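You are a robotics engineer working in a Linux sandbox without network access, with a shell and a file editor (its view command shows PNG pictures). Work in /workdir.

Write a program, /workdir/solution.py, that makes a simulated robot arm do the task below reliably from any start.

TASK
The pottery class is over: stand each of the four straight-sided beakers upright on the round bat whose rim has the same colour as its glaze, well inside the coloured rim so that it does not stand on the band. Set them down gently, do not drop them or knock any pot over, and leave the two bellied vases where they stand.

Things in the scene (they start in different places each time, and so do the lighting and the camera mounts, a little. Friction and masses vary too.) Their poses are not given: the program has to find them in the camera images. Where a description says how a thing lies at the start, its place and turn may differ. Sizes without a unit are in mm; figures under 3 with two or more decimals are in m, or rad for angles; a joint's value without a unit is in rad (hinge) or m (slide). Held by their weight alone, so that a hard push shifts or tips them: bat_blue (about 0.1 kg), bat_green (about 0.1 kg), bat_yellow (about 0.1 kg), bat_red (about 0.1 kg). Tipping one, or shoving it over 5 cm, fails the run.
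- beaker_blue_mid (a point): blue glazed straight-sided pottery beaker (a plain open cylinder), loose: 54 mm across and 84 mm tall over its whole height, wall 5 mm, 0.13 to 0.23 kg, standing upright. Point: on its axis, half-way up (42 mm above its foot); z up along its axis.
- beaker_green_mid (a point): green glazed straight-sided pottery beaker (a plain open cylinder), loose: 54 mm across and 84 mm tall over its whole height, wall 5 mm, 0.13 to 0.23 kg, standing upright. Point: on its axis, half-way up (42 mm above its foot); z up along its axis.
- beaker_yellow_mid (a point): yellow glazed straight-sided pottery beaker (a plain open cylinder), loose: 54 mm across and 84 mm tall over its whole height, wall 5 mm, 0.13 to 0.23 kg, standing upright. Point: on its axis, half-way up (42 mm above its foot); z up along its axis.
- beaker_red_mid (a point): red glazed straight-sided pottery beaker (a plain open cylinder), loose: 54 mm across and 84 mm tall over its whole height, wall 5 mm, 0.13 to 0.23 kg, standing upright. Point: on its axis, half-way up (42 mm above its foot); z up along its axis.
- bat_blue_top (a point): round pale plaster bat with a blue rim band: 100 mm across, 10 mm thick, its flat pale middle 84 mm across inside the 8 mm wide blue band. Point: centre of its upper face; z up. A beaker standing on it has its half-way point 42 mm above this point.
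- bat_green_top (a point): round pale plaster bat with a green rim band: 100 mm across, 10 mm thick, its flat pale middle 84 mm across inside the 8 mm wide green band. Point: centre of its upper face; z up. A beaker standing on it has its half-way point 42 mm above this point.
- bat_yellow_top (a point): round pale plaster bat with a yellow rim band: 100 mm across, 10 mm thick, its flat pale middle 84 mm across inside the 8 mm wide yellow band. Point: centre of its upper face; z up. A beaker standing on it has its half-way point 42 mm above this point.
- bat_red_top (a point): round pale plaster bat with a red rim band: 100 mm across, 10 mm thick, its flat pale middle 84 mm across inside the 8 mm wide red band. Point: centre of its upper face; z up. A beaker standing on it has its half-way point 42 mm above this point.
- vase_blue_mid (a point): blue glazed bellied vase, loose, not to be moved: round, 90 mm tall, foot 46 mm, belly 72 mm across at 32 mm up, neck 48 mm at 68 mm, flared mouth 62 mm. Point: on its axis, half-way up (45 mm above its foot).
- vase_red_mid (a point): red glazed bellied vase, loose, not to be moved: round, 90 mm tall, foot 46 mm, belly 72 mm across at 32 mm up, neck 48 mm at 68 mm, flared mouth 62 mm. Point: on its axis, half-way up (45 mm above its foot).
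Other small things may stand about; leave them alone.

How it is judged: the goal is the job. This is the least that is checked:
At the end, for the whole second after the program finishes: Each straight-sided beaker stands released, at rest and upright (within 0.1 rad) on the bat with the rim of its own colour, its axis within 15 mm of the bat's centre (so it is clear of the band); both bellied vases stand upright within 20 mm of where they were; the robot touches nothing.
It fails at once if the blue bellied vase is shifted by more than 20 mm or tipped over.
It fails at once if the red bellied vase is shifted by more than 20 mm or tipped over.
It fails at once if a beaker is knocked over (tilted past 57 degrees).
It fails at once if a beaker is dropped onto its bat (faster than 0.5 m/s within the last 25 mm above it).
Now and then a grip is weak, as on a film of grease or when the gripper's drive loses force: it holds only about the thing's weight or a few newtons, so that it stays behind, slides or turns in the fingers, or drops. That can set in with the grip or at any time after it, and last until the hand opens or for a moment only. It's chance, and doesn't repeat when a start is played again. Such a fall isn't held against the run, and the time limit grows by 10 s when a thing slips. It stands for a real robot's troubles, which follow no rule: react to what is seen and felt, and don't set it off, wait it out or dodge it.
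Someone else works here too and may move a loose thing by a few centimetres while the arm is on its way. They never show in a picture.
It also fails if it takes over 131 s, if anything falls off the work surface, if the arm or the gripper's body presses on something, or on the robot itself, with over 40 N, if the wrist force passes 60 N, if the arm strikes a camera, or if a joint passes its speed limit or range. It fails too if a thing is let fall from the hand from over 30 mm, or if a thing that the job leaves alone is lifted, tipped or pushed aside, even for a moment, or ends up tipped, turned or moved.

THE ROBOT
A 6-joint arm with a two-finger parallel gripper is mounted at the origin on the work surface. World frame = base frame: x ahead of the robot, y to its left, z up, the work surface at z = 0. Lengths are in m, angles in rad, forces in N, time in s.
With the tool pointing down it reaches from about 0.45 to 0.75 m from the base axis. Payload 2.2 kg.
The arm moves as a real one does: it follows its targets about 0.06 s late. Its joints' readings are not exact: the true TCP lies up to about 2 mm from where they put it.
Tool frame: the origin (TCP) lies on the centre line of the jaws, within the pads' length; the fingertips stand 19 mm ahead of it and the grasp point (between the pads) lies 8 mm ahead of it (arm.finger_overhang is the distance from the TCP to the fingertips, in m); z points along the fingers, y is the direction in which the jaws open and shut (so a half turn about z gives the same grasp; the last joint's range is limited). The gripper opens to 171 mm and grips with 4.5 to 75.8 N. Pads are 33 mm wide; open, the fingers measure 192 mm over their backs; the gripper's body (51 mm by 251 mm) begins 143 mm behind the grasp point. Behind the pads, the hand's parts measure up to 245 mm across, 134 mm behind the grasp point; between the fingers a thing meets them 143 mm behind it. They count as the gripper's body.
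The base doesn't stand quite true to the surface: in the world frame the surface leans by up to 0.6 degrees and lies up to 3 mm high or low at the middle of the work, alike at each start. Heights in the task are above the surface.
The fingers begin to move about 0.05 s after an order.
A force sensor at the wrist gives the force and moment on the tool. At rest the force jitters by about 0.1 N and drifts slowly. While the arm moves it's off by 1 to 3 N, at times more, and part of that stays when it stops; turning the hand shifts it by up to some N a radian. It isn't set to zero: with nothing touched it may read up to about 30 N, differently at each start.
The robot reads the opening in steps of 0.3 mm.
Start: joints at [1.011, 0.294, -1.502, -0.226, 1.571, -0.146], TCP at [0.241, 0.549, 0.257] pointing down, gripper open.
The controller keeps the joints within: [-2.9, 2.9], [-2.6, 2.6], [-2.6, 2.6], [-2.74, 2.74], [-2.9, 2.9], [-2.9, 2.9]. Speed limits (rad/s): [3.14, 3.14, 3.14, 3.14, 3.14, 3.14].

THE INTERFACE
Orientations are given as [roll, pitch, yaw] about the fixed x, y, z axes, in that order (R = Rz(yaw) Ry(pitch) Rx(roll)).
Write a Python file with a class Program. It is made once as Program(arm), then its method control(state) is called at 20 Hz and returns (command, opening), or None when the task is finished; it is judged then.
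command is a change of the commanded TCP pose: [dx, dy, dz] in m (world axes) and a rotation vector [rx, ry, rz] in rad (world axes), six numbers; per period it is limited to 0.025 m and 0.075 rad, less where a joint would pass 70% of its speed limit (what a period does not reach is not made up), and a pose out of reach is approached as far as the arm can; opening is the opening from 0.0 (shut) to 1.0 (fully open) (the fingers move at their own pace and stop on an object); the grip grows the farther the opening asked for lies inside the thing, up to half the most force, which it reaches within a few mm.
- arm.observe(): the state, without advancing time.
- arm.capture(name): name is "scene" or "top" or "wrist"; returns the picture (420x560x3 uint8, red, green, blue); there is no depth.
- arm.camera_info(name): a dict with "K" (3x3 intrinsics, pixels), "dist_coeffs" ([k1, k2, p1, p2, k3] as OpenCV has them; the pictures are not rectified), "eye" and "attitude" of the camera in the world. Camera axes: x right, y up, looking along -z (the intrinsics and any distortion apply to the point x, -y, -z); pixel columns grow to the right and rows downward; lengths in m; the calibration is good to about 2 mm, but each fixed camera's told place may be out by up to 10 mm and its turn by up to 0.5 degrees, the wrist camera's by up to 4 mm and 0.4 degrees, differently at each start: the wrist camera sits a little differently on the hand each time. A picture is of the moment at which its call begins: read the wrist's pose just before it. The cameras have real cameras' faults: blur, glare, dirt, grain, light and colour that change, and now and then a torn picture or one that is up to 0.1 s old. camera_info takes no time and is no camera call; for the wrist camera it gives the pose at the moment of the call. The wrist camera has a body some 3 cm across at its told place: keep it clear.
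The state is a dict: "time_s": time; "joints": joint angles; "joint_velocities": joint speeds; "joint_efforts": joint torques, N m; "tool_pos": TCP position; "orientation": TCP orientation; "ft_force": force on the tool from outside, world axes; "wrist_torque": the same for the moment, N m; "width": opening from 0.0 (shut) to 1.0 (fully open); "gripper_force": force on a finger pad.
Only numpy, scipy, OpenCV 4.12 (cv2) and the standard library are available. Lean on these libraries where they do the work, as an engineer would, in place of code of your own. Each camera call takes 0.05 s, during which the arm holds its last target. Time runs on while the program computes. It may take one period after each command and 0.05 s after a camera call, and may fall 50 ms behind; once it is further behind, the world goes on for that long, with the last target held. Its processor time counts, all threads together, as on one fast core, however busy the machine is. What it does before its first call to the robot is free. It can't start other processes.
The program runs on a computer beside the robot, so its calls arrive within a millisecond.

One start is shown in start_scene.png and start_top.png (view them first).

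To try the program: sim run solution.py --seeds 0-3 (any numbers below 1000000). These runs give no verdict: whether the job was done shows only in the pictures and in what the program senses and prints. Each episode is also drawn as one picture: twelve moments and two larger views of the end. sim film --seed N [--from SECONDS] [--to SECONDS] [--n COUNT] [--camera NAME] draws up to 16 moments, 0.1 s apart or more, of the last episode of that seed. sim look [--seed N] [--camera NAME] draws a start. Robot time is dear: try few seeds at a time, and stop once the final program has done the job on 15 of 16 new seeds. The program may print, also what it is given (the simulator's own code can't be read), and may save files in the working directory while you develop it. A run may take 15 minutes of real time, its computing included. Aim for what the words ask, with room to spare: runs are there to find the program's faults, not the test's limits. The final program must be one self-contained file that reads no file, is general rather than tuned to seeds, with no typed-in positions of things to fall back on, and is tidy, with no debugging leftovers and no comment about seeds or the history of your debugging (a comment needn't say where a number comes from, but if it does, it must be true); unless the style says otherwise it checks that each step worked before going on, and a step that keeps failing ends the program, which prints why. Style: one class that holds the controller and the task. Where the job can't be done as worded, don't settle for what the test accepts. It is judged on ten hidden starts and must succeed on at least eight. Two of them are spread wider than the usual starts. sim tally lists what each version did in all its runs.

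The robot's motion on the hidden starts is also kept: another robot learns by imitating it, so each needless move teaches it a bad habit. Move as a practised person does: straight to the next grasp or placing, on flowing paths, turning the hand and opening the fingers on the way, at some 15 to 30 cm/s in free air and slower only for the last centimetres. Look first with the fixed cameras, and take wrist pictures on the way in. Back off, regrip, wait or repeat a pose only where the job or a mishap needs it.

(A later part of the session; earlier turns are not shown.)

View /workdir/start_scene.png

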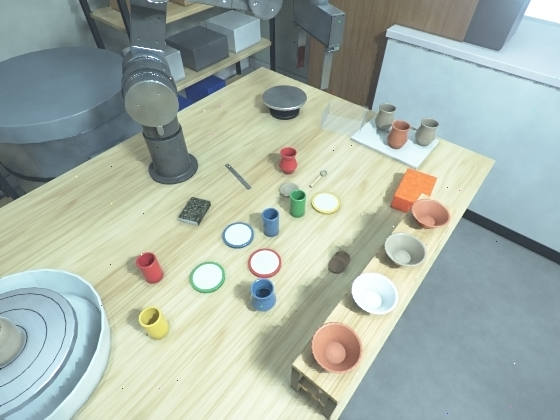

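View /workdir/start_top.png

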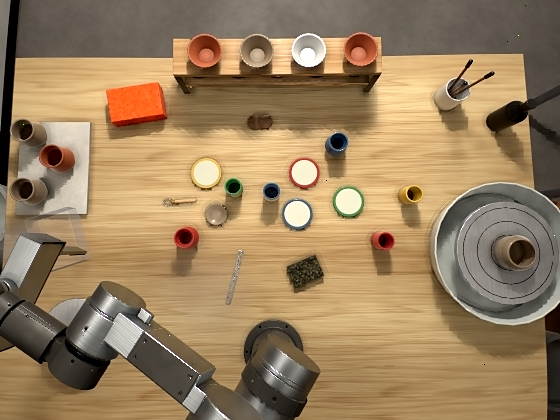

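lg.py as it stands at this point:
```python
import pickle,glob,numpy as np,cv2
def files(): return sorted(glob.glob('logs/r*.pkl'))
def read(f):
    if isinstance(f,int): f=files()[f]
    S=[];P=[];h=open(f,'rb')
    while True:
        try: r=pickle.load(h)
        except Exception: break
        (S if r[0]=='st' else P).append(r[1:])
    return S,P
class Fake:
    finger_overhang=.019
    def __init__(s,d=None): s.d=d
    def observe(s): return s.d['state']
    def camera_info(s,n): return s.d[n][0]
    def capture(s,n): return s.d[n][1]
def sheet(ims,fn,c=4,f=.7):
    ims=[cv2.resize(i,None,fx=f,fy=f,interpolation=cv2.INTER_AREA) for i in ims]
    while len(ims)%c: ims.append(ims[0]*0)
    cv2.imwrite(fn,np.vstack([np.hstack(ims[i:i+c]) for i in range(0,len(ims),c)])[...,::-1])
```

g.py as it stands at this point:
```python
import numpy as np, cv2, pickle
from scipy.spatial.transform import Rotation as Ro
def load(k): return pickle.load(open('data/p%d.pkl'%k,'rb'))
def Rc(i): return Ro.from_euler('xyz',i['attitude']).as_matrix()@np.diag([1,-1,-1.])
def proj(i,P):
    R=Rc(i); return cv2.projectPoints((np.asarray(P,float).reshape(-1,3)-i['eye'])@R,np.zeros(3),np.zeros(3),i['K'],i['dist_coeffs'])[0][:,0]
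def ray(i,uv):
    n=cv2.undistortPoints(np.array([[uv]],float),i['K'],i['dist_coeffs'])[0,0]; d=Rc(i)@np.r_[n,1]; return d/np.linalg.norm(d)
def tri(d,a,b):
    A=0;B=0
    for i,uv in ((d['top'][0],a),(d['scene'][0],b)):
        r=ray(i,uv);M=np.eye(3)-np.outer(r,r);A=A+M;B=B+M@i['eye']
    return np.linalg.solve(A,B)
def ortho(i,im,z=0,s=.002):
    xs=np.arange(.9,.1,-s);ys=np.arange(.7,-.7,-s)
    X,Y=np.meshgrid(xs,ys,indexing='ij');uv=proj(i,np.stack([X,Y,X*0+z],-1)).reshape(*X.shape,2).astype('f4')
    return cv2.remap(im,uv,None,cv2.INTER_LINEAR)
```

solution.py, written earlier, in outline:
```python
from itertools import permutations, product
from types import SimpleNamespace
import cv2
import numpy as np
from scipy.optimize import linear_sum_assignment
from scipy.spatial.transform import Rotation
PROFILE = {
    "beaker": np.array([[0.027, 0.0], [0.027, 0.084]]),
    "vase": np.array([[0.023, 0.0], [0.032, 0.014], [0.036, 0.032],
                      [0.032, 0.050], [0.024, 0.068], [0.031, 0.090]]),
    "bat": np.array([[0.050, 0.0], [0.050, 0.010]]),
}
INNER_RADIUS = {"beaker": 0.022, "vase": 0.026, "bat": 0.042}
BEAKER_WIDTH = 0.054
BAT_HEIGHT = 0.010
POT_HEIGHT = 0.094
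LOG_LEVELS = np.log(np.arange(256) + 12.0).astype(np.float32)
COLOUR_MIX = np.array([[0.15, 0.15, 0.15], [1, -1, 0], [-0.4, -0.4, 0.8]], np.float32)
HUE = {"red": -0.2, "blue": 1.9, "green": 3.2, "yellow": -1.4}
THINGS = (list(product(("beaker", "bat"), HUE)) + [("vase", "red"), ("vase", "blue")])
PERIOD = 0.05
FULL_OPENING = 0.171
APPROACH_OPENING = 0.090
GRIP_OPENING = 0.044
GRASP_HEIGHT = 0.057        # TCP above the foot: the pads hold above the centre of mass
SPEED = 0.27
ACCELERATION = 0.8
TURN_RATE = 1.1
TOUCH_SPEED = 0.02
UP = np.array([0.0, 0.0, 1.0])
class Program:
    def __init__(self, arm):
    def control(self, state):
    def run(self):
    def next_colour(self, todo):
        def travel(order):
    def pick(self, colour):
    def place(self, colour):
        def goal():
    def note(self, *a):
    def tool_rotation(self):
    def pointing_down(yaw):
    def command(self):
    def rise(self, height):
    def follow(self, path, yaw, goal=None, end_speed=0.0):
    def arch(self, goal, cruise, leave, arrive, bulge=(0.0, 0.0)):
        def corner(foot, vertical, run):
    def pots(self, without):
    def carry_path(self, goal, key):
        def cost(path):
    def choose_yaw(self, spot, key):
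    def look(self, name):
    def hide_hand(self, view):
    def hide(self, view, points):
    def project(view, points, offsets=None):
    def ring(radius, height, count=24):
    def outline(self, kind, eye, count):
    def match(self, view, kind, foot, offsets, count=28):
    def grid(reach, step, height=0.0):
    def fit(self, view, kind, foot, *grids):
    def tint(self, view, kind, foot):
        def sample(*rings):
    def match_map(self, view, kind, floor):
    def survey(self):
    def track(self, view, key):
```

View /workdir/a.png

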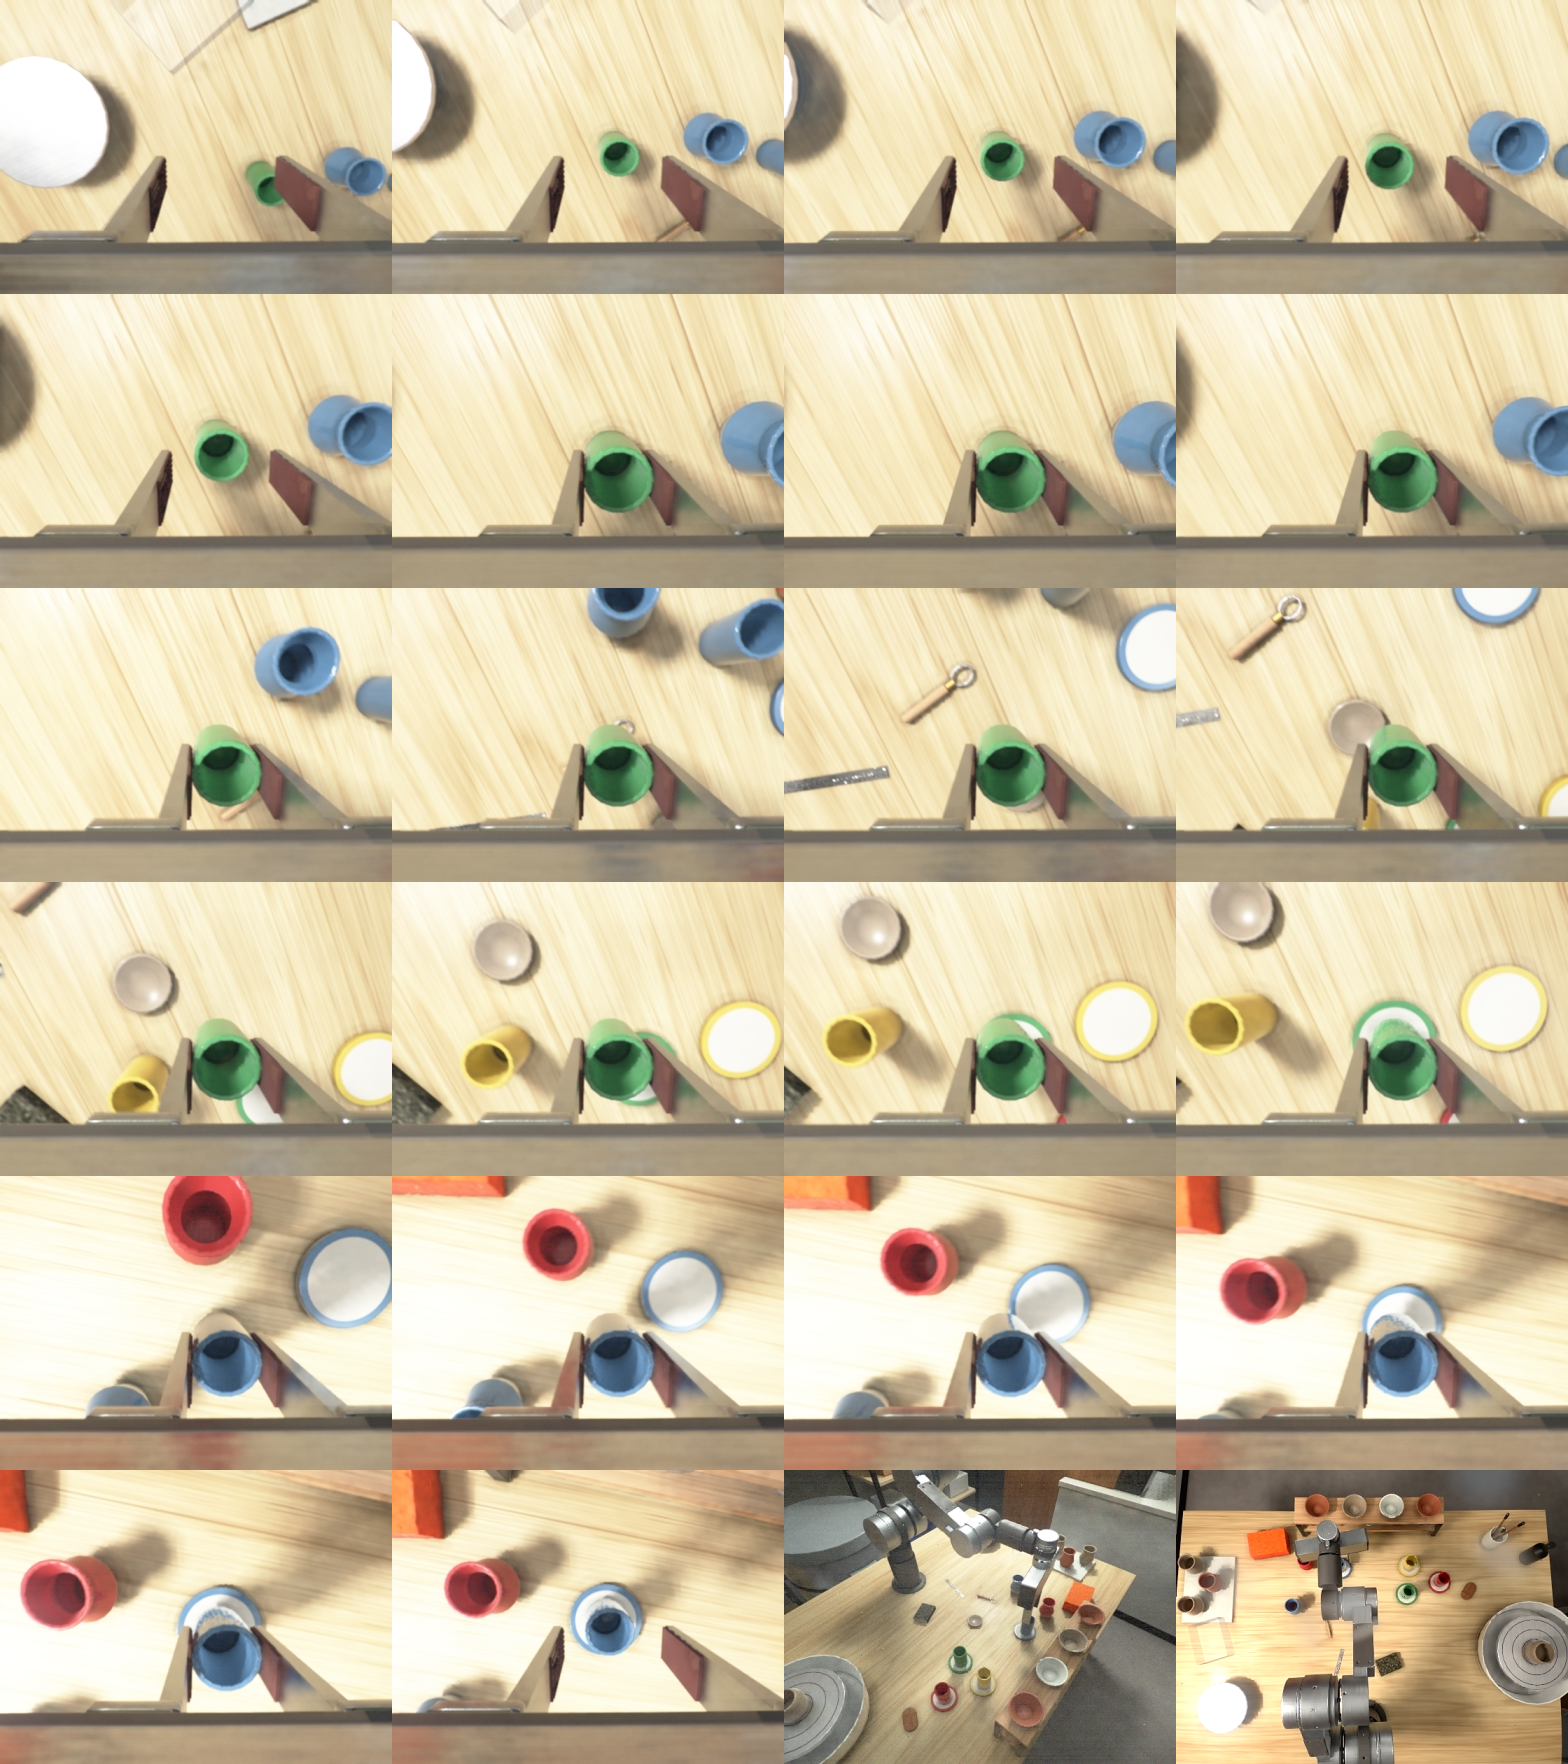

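```bash
cd /workdir; sim run dev.py --seeds 1-6 > o1.txt; grep -vE "held|\('" o1.txt; cat > an.py <<'E'
import re,sys,numpy as np
last={}
for l in open(sys.argv[1]):
    if l.startswith('seed'): last={};h=None;print(l.strip()[:60])
    m=re.match(r"\s+([\d.]+) (\(.*?\)|held) \[(.*?)\] (\S+)(.*)",l)
    if 'grip' in l: last.pop('held',0)
    if m:
        k=m[2];p=np.array(m[3].split(),float);s=float(m[4])
        if s>.5 or k=='held':
            if k in last and (np.linalg.norm((p-last[k])[:3 if k=='held' else 2])>(.004 if k=='held' else .012) or s<.55): print('  ',l.strip(),'was',last[k])
            last[k]=p
E
python3 an.py o1.txt
```

```text
seed 1: ran (27.23 s, 0.28 s of it while the program computed)
  peaks (forces smoothed over 0.04 s; joint_speed as a share of its limit): {'wrist_N': 12.56, 'joint_speed': 0.39}
  printed:
    LOG logs/r1799216145986996756.pkl
    3.88 grip 7 0.0527 37.9268
    7.08 touch 2 [ 0.4646 -0.1981  0.0739] 4.1126
    9.63 grip 7 0.0527 37.95
    12.83 touch 11 [ 0.3181 -0.3211  0.0684] 7.2456
    15.83 grip 7 0.0529 37.9357
    19.53 touch 8 [0.6055 0.02   0.0715] 8.0547
    22.03 grip 7 0.0541 37.9081
    24.88 touch 11 [0.4072 0.41   0.0709] 3.176
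    Done.
seed 2: ran (28.39 s, 0.29 s of it while the program computed)
  peaks (forces smoothed over 0.04 s; joint_speed as a share of its limit): {'wrist_N': 10.97, 'joint_speed': 0.41}; upsets: ['beaker_blue was moved 19 mm at 6.3 s']
  printed:
    LOG logs/r1799216145987549369.pkl
    3.69 grip 7 0.0532 37.8955
    7.74 touch 8 [ 0.4995 -0.2469  0.0661] 10.546
    11.04 grip 7 0.0524 37.9251
    12.69 touch 2 [0.5731 0.0295 0.0778] 3.437
    16.39 grip 7 0.0535 37.9111
    19.89 touch 10 [ 0.471  -0.4351  0.0663] 7.2849
    22.44 grip 7 0.0527 37.9531
    26.09 touch 1 [0.4087 0.1877 0.0771] 3.2977
    Done.
seed 3: ran (24.75 s, 0.25 s of it while the program computed)
  peaks (forces smoothed over 0.04 s; joint_speed as a share of its limit): {'wrist_N': 10.76, 'joint_speed': 0.41}; upsets: ['beaker_blue was moved 25 mm at 1.8 s']
  printed:
    LOG logs/r1799216146024551925.pkl
    4.30 grip 7 0.0529 37.9262
    6.05 touch 2 [0.4694 0.1128 0.0753] 3.8902
    9.25 grip 7 0.0529 37.9326
    11.10 touch 7 [ 0.6133 -0.2341  0.0701] 5.3939
    13.80 grip 7 0.0541 37.908
    17.15 touch 8 [0.4812 0.2689 0.0716] 3.3295
    19.60 grip 7 0.0524 37.9281
    22.45 touch 6 [0.4292 0.4046 0.0689] 22.5735
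    Done.
seed 4: ran (13.24 s, 0.24 s of it while the program computed)
  peaks (forces smoothed over 0.04 s; joint_speed as a share of its limit): {'wrist_N': 10.67, 'joint_speed': 0.43}
  printed:
    LOG logs/r1799216146062749676.pkl
    3.89 grip 7 0.0532 37.9088
    7.29 touch 15 [ 0.6353 -0.281   0.07  ] 6.7359
    10.24 grip 7 0.0524 38.0008
    Stopped: dropped
seed 5: ran (6.59 s, 0.29 s of it while the program computed)
  peaks (forces smoothed over 0.04 s; joint_speed as a share of its limit): {'wrist_N': 7.65, 'joint_speed': 0.26}
  printed:
    LOG logs/r1799216198744435262.pkl
    3.54 grip 7 0.0532 37.8886
    Stopped: dropped
seed 6: ran (28.86 s, 0.16 s of it while the program computed)
  peaks (forces smoothed over 0.04 s; joint_speed as a share of its limit): {'wrist_N': 11.16, 'joint_speed': 0.34}
  printed:
    LOG logs/r1799216224202120059.pkl
    2.71 grip 7 0.0535 37.8728
    7.71 touch 8 [ 0.6218 -0.3591  0.0686] 6.3576
    11.91 grip 7 0.0538 37.9163
    14.86 touch 6 [ 0.7069 -0.0052  0.0698] 6.5712
    17.86 grip 7 0.0527 37.9591
    20.76 touch 8 [ 0.4351 -0.1848  0.0683] 9.2343
    23.41 grip 7 0.0538 37.9062
    26.56 touch 7 [ 0.4121 -0.3436  0.0673] 6.6475
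    Done.
seed 1 drawn, picture: /workdir/pics/film_19_1.png
seed 2 drawn, picture: /workdir/pics/film_19_2.png
seed 3 drawn, picture: /workdir/pics/film_19_3.png
seed 4 drawn, picture: /workdir/pics/film_19_4.png
seed 5 drawn, picture: /workdir/pics/film_19_5.png
seed 6 drawn, picture: /workdir/pics/film_19_6.png
6 run
seed 1: ran (27.23 s, 0.28 s of it while the program compute
   2.08 ('beaker', 'blue') [0.6375 0.2155 0.    ] 0.6326 tcp [0.5514 0.297  0.2416] was [0.636 0.228 0.   ]
   6.48 ('bat', 'blue') [ 0.4495 -0.2025 -0.01  ] 0.6382 tcp [ 0.4844 -0.1793  0.1158] was [ 0.456 -0.192  0.   ]
   11.83 ('bat', 'yellow') [ 0.3145 -0.319   0.011 ] 0.8441 tcp [ 0.3328 -0.3041  0.1345] was [ 0.321 -0.306  0.   ]
   13.53 ('beaker', 'red') [ 0.447 -0.412 -0.008] 0.9128 tcp [ 0.3179 -0.3208  0.1288] was [ 0.446 -0.398  0.   ]
seed 2: ran (28.39 s, 0.29 s of it while the program compute
   1.89 ('beaker', 'red') [ 0.6435  0.3045 -0.011 ] 0.9289 tcp [0.544  0.3814 0.2423] was [0.643 0.326 0.   ]
   6.64 held [ 0.0005 -0.0016  0.0423] 0.838 37.8664 was [-0.0018 -0.0005  0.0553]
   6.84 held [-0.0007 -0.0015  0.0523] 0.811 37.8656 was [ 0.0005 -0.0016  0.0423]
   15.14 ('beaker', 'blue') [ 0.717 -0.133  0.003] 0.8436 tcp [ 0.6884 -0.0913  0.154 ] was [ 0.709 -0.116  0.   ]
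seed 3: ran (24.75 s, 0.25 s of it while the program compute
   18.10 ('beaker', 'blue') [ 0.56    0.1995 -0.001 ] 0.7992 tcp [0.5114 0.2423 0.1586] was [0.575 0.178 0.   ]
   21.20 held [ 0.0016 -0.0027  0.0402] 0.765 37.8651 was [-0.0008 -0.0014  0.0542]
   21.45 held [-0.0018 -0.0007  0.0552] 0.7349 37.866 was [ 0.0016 -0.0027  0.0402]
seed 4: ran (13.24 s, 0.24 s of it while the program compute
   2.04 ('beaker', 'green') [ 0.467  0.069 -0.013] 0.8937 tcp [0.4097 0.1871 0.2457] was [0.456 0.08  0.   ]
   5.34 ('bat', 'green') [ 0.633 -0.283  0.001] 0.6919 tcp [ 0.5844 -0.0965  0.1172] was [ 0.62  -0.279  0.   ]
   8.79 ('beaker', 'yellow') [ 0.43  -0.125  0.003] 0.5257 tcp [ 0.4883 -0.1729  0.1594] was [ 0.4235 -0.125  -0.006 ]
seed 5: ran (6.59 s, 0.29 s of it while the program computed
seed 6: ran (28.86 s, 0.16 s of it while the program compute
   0.91 ('beaker', 'red') [ 0.4265  0.3925 -0.012 ] 0.879 tcp [0.332  0.4745 0.2522] was [0.417 0.402 0.   ]
   6.06 held [-0.002   0.0004  0.0522] 0.6973 37.8436 was [-0.003   0.0009  0.0562]
   24.96 ('bat', 'blue') [ 0.4145 -0.352  -0.007 ] 0.5306 tcp [ 0.4625 -0.2171  0.1848] was [ 0.413 -0.345  0.   ]
seed 1 drawn, picture: /workdir/pics/film_19_1.png
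seed 2 drawn, picture: /workdir/pics/film_19_2.png
seed 3 drawn, picture: /workdir/pics/film_19_3.png
seed 4 drawn, picture: /workdir/pics/film_19_4.png
seed 5 drawn, picture: /workdir/pics/film_19_5.png
seed 6 drawn, picture: /workdir/pics/film_19_6.png
```

```bash
cd /workdir; python3 -c "
from lg import *
np.set_printoptions(precision=4,suppress=True,linewidth=200)
ims=[]
for f in ('logs/r1799216146062749676.pkl','logs/r1799216198744435262.pkl'):
  S,P=read(f)
  ims+=[p[3] for p in P[-8:]]
  for s in S[-42:-14]:
    st=s[0];print('%.2f'%st['time_s'],st['tool_pos'],st['ft_force'].round(1),'%.4f %.1f'%(st['width']*.171,st['gripper_force']),s[6])
sheet(ims,'a.png')
"; grep -A40 "^seed 5: " o1.txt | tail -22; sim tally
```

View /workdir/a.png

```text
9.64 [ 0.4297 -0.1268  0.0828] [-7.8  3.4 -3.5] 0.0900 0.0 None
9.69 [ 0.4271 -0.1259  0.0719] [-10.    0.7  -4.8] 0.0900 0.0 None
9.74 [ 0.4267 -0.1255  0.0652] [-9.4  0.9 -3.6] 0.0900 0.0 None
9.79 [ 0.427  -0.1257  0.0617] [-9.1  0.6 -3.9] 0.0900 0.0 None
9.84 [ 0.4275 -0.126   0.0604] [-9.1  1.1 -3.3] 0.0900 0.0 None
9.89 [ 0.4281 -0.1261  0.0605] [-9.7  1.1 -2.5] 0.0900 0.0 None
9.94 [ 0.4283 -0.1263  0.0608] [-9.3  1.3 -2.1] 0.0874 0.0 None
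9.99 [ 0.428  -0.1261  0.0608] [-9.5  1.5 -2.1] 0.0822 0.0 None
10.04 [ 0.4277 -0.1259  0.0606] [-10.2   1.4  -3.1] 0.0764 0.0 None
10.09 [ 0.4273 -0.1258  0.0603] [-9.9  1.5 -3. ] 0.0700 0.0 None
10.14 [ 0.4271 -0.1256  0.0602] [-9.3  1.7 -2.7] 0.0639 0.0 None
10.19 [ 0.427  -0.1256  0.0601] [-9.6  1.8 -2.5] 0.0576 0.0 None
10.24 [ 0.4269 -0.1254  0.0599] [-10.5   2.4   0.4] 0.0524 38.0 [-0.0016 -0.0001  0.0639]
10.34 [ 0.427  -0.1254  0.0599] [-8.4  0.7 -0.5] 0.0524 37.9 [-0.0016 -0.0001  0.0639]
10.44 [ 0.4254 -0.1244  0.0599] [-8.6  1.6 -3.6] 0.0524 28.4 [-0.0016 -0.0001  0.0639]
10.49 [ 0.4237 -0.1239  0.0604] [-10.1  -0.1  -5.7] 0.0524 10.7 [-0.0016 -0.0001  0.0639]
10.54 [ 0.4221 -0.1227  0.0633] [-10.4   1.7  -6.9] 0.0524 9.5 [-0.0016 -0.0001  0.0639]
10.59 [ 0.4217 -0.1227  0.0699] [-10.5   0.6  -6.9] 0.0524 9.4 [-0.0016 -0.0001  0.0639]
10.64 [ 0.4222 -0.1227  0.0792] [-10.8   0.8  -4.8] 0.0524 9.4 [-0.0016 -0.0001  0.0639]
10.69 [ 0.4236 -0.123   0.0901] [-12.1  -0.   -3.4] 0.0524 9.4 [-0.0016 -0.0001  0.0639]
10.74 [ 0.4275 -0.1231  0.1008] [-11.4  -1.3  -2.7] 0.0524 9.3 [-0.0016 -0.0001  0.0639]
10.79 [ 0.433  -0.1225  0.1089] [-10.3   0.1  -1.4] 0.0477 0.0 [-0.0016 -0.0001  0.0639]
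10.84 [ 0.4397 -0.121   0.1143] [-6.4  2.7 -1.9] 0.0454 0.0 [-0.0016 -0.0001  0.0639]
10.89 [ 0.443  -0.1217  0.1166] [-7.4  0.9  1.9] 0.0446 0.0 [-0.0016 -0.0001  0.0639]
10.94 [ 0.4407 -0.121   0.1136] [-8.5  1.1 -2.3] 0.0443 0.0 [-0.0016 -0.0001  0.0639]
10.99 [ 0.4379 -0.1193  0.1104] [-9.9  3.5 -5.1] 0.0440 0.0 [-0.0016 -0.0001  0.0639]
11.04 [ 0.4374 -0.1193  0.1097] [-10.    1.5  -3.1] 0.0440 0.0 [-0.0016 -0.0001  0.0639]
11.09 [ 0.4378 -0.1195  0.1099] [-8.8  1.2 -2.1] 0.0440 0.0 [-0.0016 -0.0001  0.0639]
2.99 [0.6121 0.356  0.074 ] [  2.3 -10.7  -1. ] 0.0900 0.0 None
3.04 [0.61   0.3544 0.0638] [  2.2 -10.3  -5.5] 0.0900 0.0 None
3.09 [0.609  0.3545 0.058 ] [ 1.1 -9.  -4.4] 0.0900 0.0 None
3.14 [0.6093 0.355  0.0562] [ 0.7 -9.7 -3.7] 0.0900 0.0 None
3.19 [0.611  0.3553 0.0576] [  2.4 -10.   -0.9] 0.0900 0.0 None
3.24 [0.6123 0.3556 0.0592] [ 2.6 -9.4  0. ] 0.0874 0.0 None
3.29 [0.6123 0.3558 0.0595] [ 1.3 -9.1 -0.8] 0.0822 0.0 None
3.34 [0.6121 0.3558 0.0594] [ 1.1 -9.1 -2. ] 0.0764 0.0 None
3.39 [0.6123 0.3557 0.0595] [ 1.5 -9.4 -1.7] 0.0700 0.0 None
3.44 [0.6124 0.3555 0.0596] [ 1.4 -9.3 -1.8] 0.0639 0.0 None
3.49 [0.6124 0.3555 0.0595] [ 1.3 -9.3 -2.3] 0.0576 0.0 None
3.54 [0.6124 0.3554 0.0595] [ 2.4 -9.7 -2.4] 0.0532 37.9 [-0.0028  0.0005  0.0585]
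3.64 [0.6124 0.3554 0.0595] [ 1.9 -8.5 -2.1] 0.0532 37.9 [-0.0023  0.0003  0.0565]
3.74 [0.6117 0.3549 0.0599] [ 2.3 -8.9 -2.6] 0.0524 5.6 [-0.0023  0.0003  0.0565]
3.79 [0.6112 0.3545 0.0606] [ 2.9 -9.6 -3.4] 0.0524 3.8 [-0.0023  0.0003  0.0565]
3.84 [0.6099 0.3536 0.0628] [ 2.1 -9.8 -5. ] 0.0524 3.6 [-0.0023  0.0003  0.0565]
3.89 [0.6087 0.3531 0.0679] [ 2.5 -8.3 -6.5] 0.0524 3.6 [-0.0023  0.0003  0.0565]
3.94 [0.6088 0.3532 0.0771] [ 0.5 -9.4 -3.2] 0.0524 3.6 [-0.0023  0.0003  0.0565]
3.99 [0.6101 0.3538 0.0889] [ 1.6 -8.1 -1.7] 0.0524 3.6 [-0.0023  0.0003  0.0565]
4.04 [0.6122 0.3534 0.1006] [ 3.5 -8.7  2.4] 0.0524 3.6 [-0.0023  0.0003  0.0565]
4.09 [0.614  0.3499 0.1092] [ 1.5 -6.6  0.8] 0.0503 0.0 [-0.0023  0.0003  0.0565]
4.14 [0.6154 0.3429 0.1143] [ 0.2 -6.9 -0.8] 0.0463 0.0 [-0.0023  0.0003  0.0565]
4.19 [0.6168 0.3329 0.1169] [  0.5 -11.2   0. ] 0.0448 0.0 [-0.0023  0.0003  0.0565]
4.24 [0.6191 0.3264 0.1176] [  6.1 -14.2   0.8] 0.0443 0.0 [-0.0023  0.0003  0.0565]
4.29 [0.6175 0.3274 0.1158] [  2.4 -10.6  -0.3] 0.0440 0.0 [-0.0023  0.0003  0.0565]
4.34 [0.6147 0.3305 0.1133] [ 1.3 -6.8 -0.8] 0.0440 0.0 [-0.0023  0.0003  0.0565]
4.39 [0.614  0.331  0.1119] [ 1.5 -8.5 -1.9] 0.0440 0.0 [-0.0023  0.0003  0.0565]
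4.44 [0.6144 0.3304 0.1117] [ 2.6 -9.2 -1.4] 0.0440 0.0 [-0.0023  0.0003  0.0565]
    3.54 grip 7 0.0532 37.8886
    3.54 held [-0.0028  0.0005  0.0585] 0.778 37.8886
    3.64 held [-0.0023  0.0003  0.0565] 0.7781 37.8548
    Stopped: dropped
seed 6: ran (28.86 s, 0.16 s of it while the program computed)
  peaks (forces smoothed over 0.04 s; joint_speed as a share of its limit): {'wrist_N': 11.16, 'joint_speed': 0.34}
  printed:
    LOG logs/r1799216224202120059.pkl
    0.05 ('bat', 'red') [ 0.618 -0.36   0.   ] 0.8756 1.1163
    0.05 ('beaker', 'blue') [ 0.534 -0.029  0.   ] 0.8316 1.0797
    0.05 ('vase', 'blue') [ 0.548 -0.166  0.   ] 0.8224 1.0723
    0.05 ('bat', 'green') [ 0.432 -0.186  0.   ] 0.8106 1.0268
    0.05 ('beaker', 'red') [0.417 0.402 0.   ] 0.8258 1.0935
    0.05 ('beaker', 'green') [0.477 0.152 0.   ] 0.828 1.0841
    0.05 ('vase', 'red') [0.67  0.203 0.   ] 0.8199 1.0943
    0.05 ('bat', 'yellow') [ 0.707 -0.008  0.   ] 0.7075 0.8732
    0.05 ('bat', 'blue') [ 0.413 -0.345  0.   ] 0.7063 0.9258
    0.05 ('beaker', 'yellow') [0.547 0.245 0.   ] 0.6726 0.9164
    0.91 ('beaker', 'red') [ 0.4265  0.3925 -0.012 ] 0.879 tcp [0.332  0.4745 0.2522]
    1.31 ('beaker', 'red') [0.423 0.396 0.008] 0.8724 tcp [0.4017 0.4154 0.2176]
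    1.61 ('beaker', 'red') [0.4225 0.396  0.007 ] 0.8482 tcp [0.4197 0.4025 0.1719]
    1.81 ('beaker', 'red') [0.4225 0.3965 0.008 ] 0.822 tcp [0.4277 0.4012 0.1417]
version 1, probe.py: 2 runs, on seeds 0-1; peak wrist force 0 N, highest fall 0 mm, largest shift of a thing to be left alone 0 mm
version 2, probe.py: 10 runs, on seeds 2-11; peak wrist force 0 N, highest fall 0 mm, largest shift of a thing to be left alone 0 mm
version 3, dev.py: 7 runs, on seeds 0-6; peak wrist force 13 N, highest fall 4 mm, largest shift of a thing to be left alone 0 mm
The program as it stands hasn't run.
```

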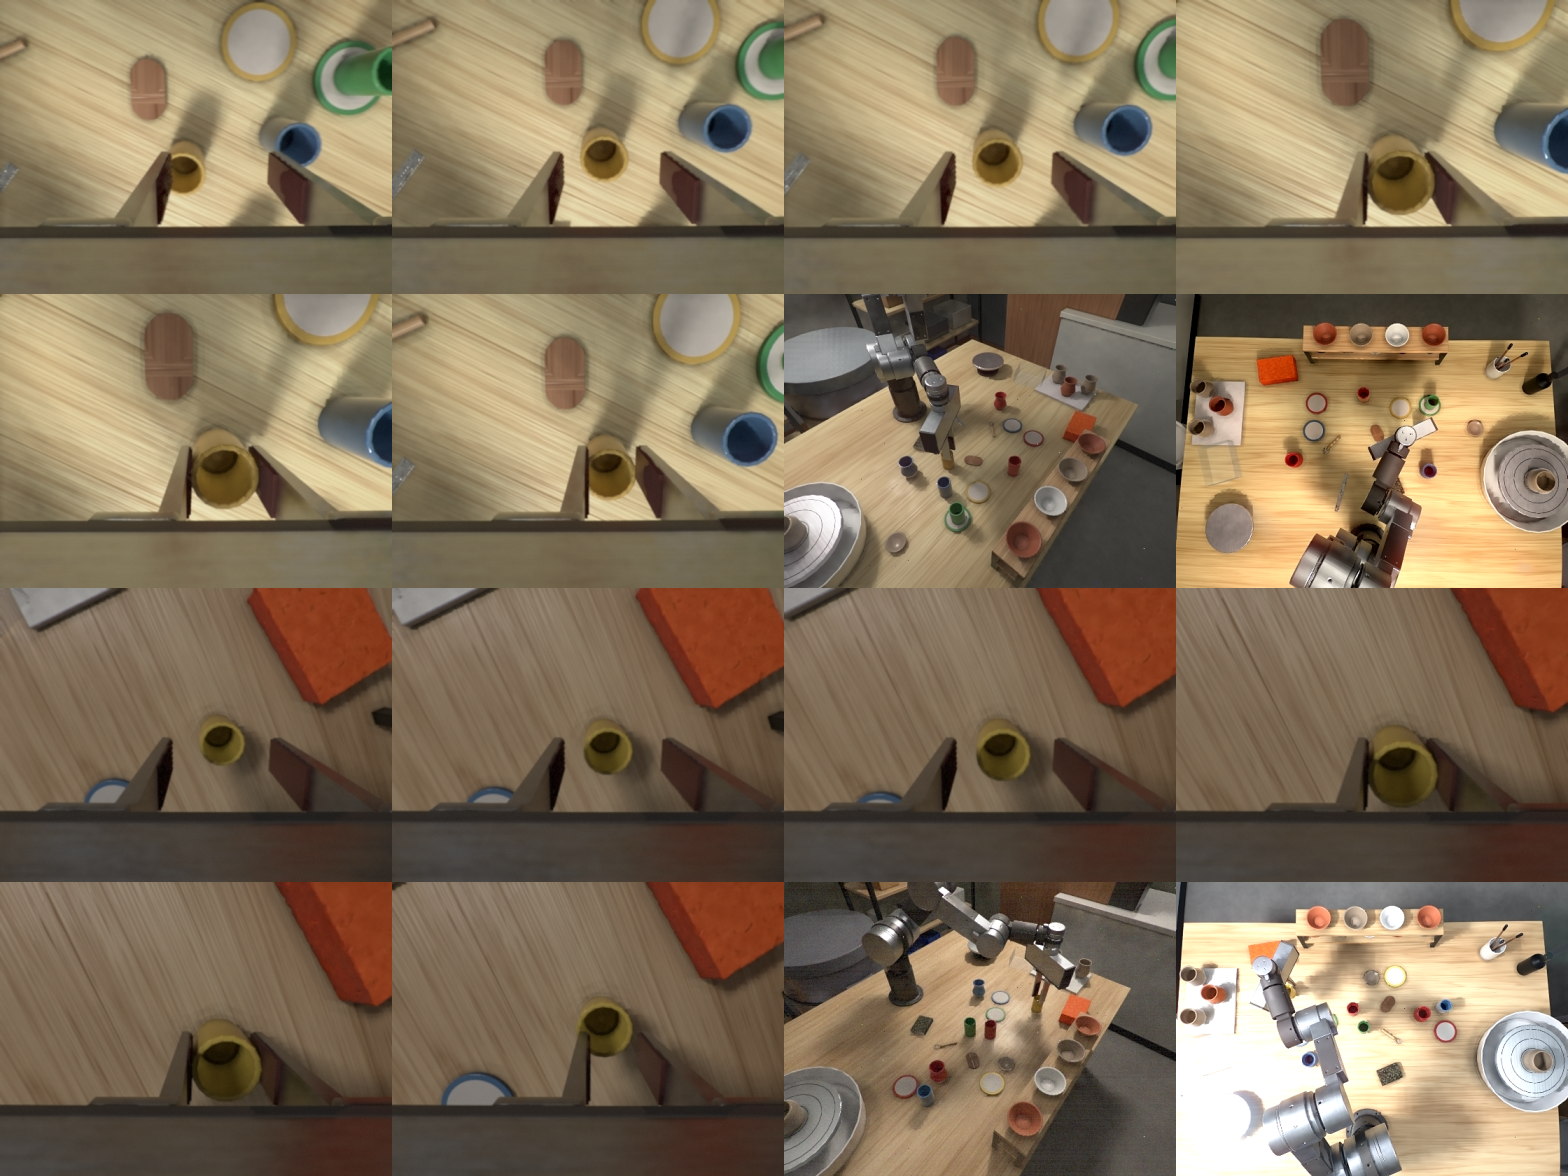

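```bash
cd /workdir; cat > e1.py <<'E'
from lg import *
from g import load
import solution as S
np.set_printoptions(precision=4,suppress=True,linewidth=200)
def view(p,pic):
    p.arm.d={pic[0]:(pic[1],pic[3]),'state':pic[2]};return p.look(pic[0])
p=S.Program(Fake(load(0)));p.note=lambda *a:0
ims=[]
for f,ts in(('logs/r1799216145987549369.pkl',(6.39,6.64,6.84)),('logs/r1799216146024551925.pkl',(21.2,21.45))):
    _,P=read(f)
    for t in ts: ims.append(min(P,key=lambda q:abs(q[2]['time_s']-t))[3])
_,P=read('logs/r1799216146024551925.pkl');ims.append(P[-3][3])
sheet(ims,'a.png',3,1)
# dish size from two wrist views
_,P=read(0)
vs=[view(p,P[i]) for i in (14,15,16,17)]
best=[]
for r in np.arange(.028,.04,.001):
  for h in np.arange(.01,.045,.002):
    S.PROFILE['bat']=np.array([[r-.003,h-.001],[r,h]]);S.INNER_RADIUS['bat']=r-.002
    g=p.grid(.015,.001);sc=sum(p.match(v,'bat',np.array([.46,.005,0]),g) for v in vs);best.append((sc.max(),r,h))
print(np.array(sorted(best)[-6:]))
ims=[]
cell=.006
floor = np.stack(np.meshgrid(0.15 + np.arange(112) * cell, (np.arange(192) - 95.5) * cell,[0.0], indexing="ij"), -1)[:, :, 0]
for k in (0,2,6,7,8,10):
    p.arm.d=load(k)
    for n in('top','scene'):
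        v=p.look(n);u,w=p.project(v,floor.reshape(-1,3));u=u.reshape(112,192);w=w.reshape(112,192)
        c=cv2.remap(v.colour,u,w,cv2.INTER_LINEAR)
        q=np.clip(c*150+128,0,255).astype('u1');d=(q.astype('f4')-cv2.medianBlur(q,31))/150
        ims.append(cv2.remap(p.arm.d[n][1],u,w,cv2.INTER_LINEAR)[::-1,::-1]);ims.append(np.clip(np.abs(d)*1500,0,255).astype('u1')[::-1,::-1])
sheet(ims,'b.png',4,2.2)
E
python3 e1.py
```

View /workdir/a.png

View /workdir/b.png

```text
[[2.224  0.034  0.01  ]
 [2.2466 0.035  0.012 ]
 [2.2472 0.034  0.012 ]
 [2.2629 0.034  0.016 ]
 [2.2674 0.035  0.01  ]
 [2.2827 0.034  0.014 ]]
```

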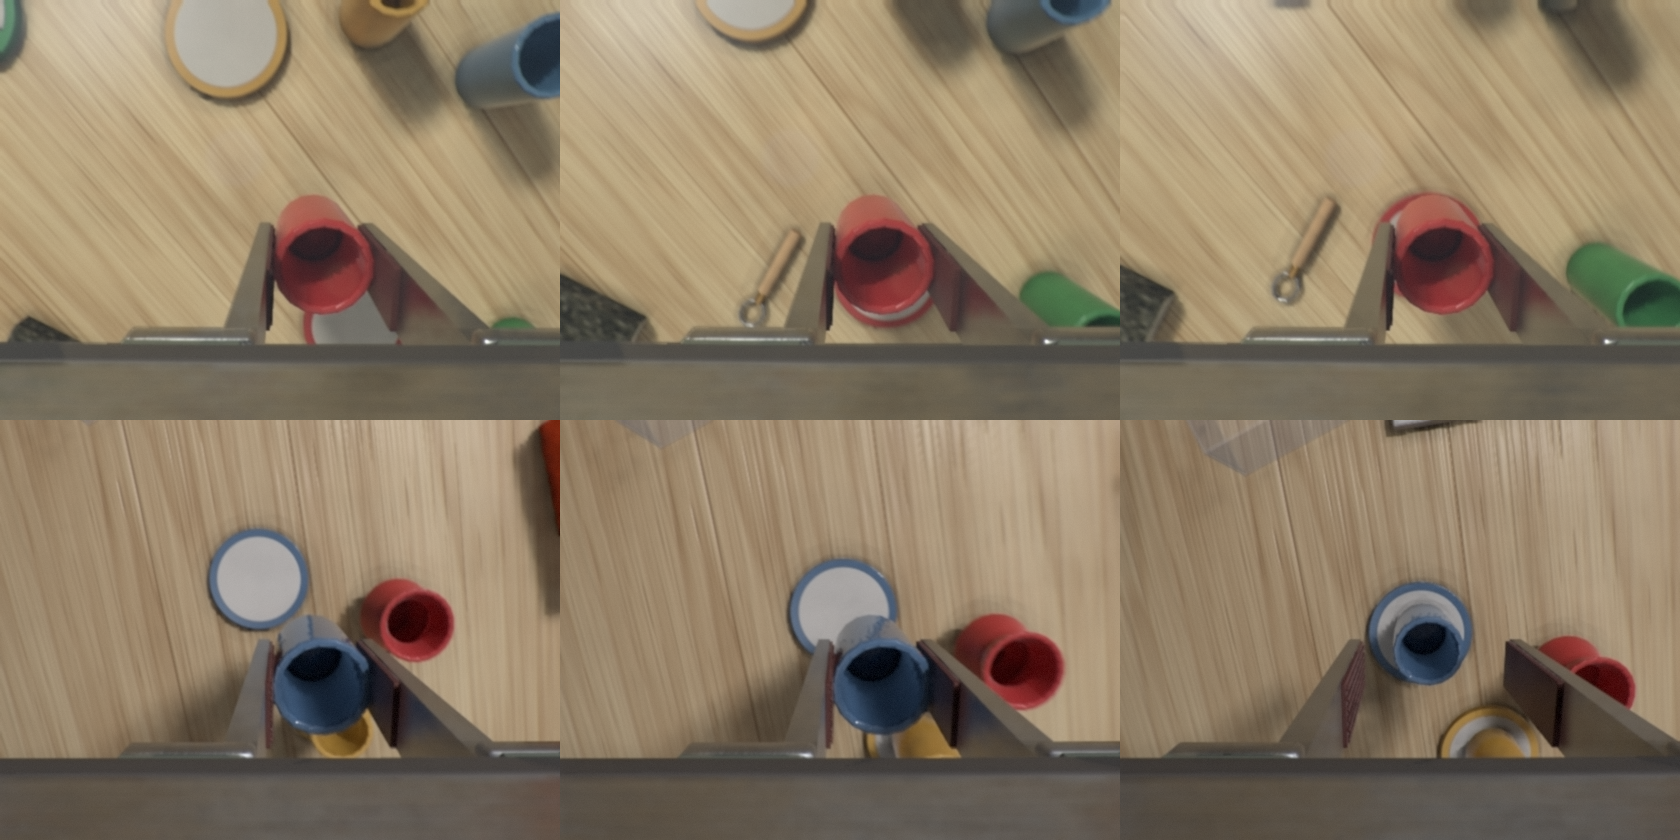

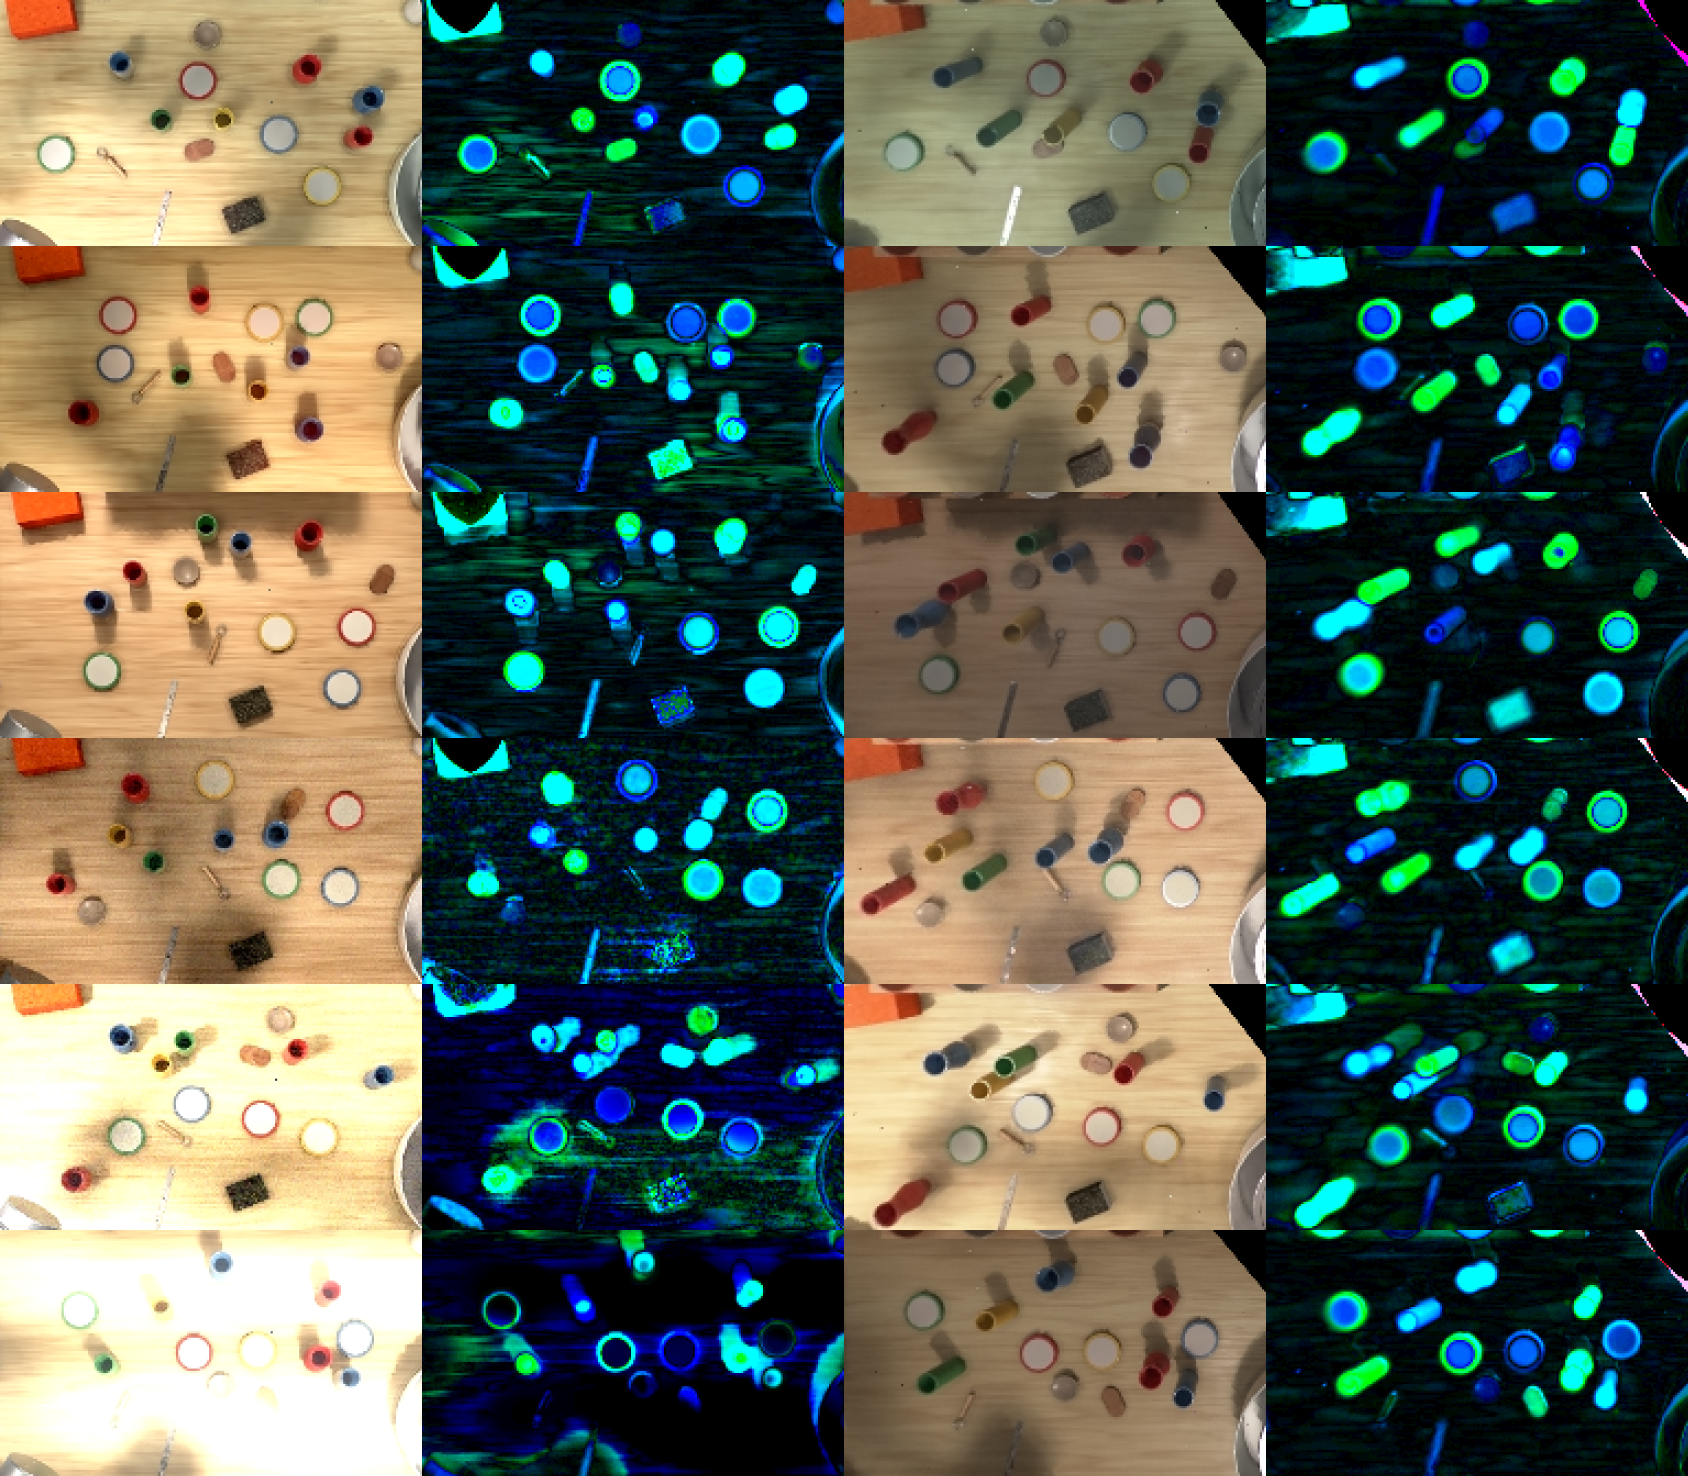

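```bash
cd /workdir; python3 -c "
from g import *
o=[]
d=load(9)
for z in (0.06,.1,.14):
    ims=[ortho(*d[n],z=z)[...,::-1].copy() for n in ('top','scene')]
    im=cv2.addWeighted(ims[0],.5,ims[1],.5,0)
    for y in (-.4,-.45,-.5,.45,.5,.55): cv2.line(im,(int((.7-y)/.002),0),(int((.7-y)/.002),400),(0,0,255),1)
    o.append(im)
cv2.imwrite('a.png',cv2.resize(np.vstack(o),None,fx=1.5,fy=1.5))
"
```

View /workdir/a.png

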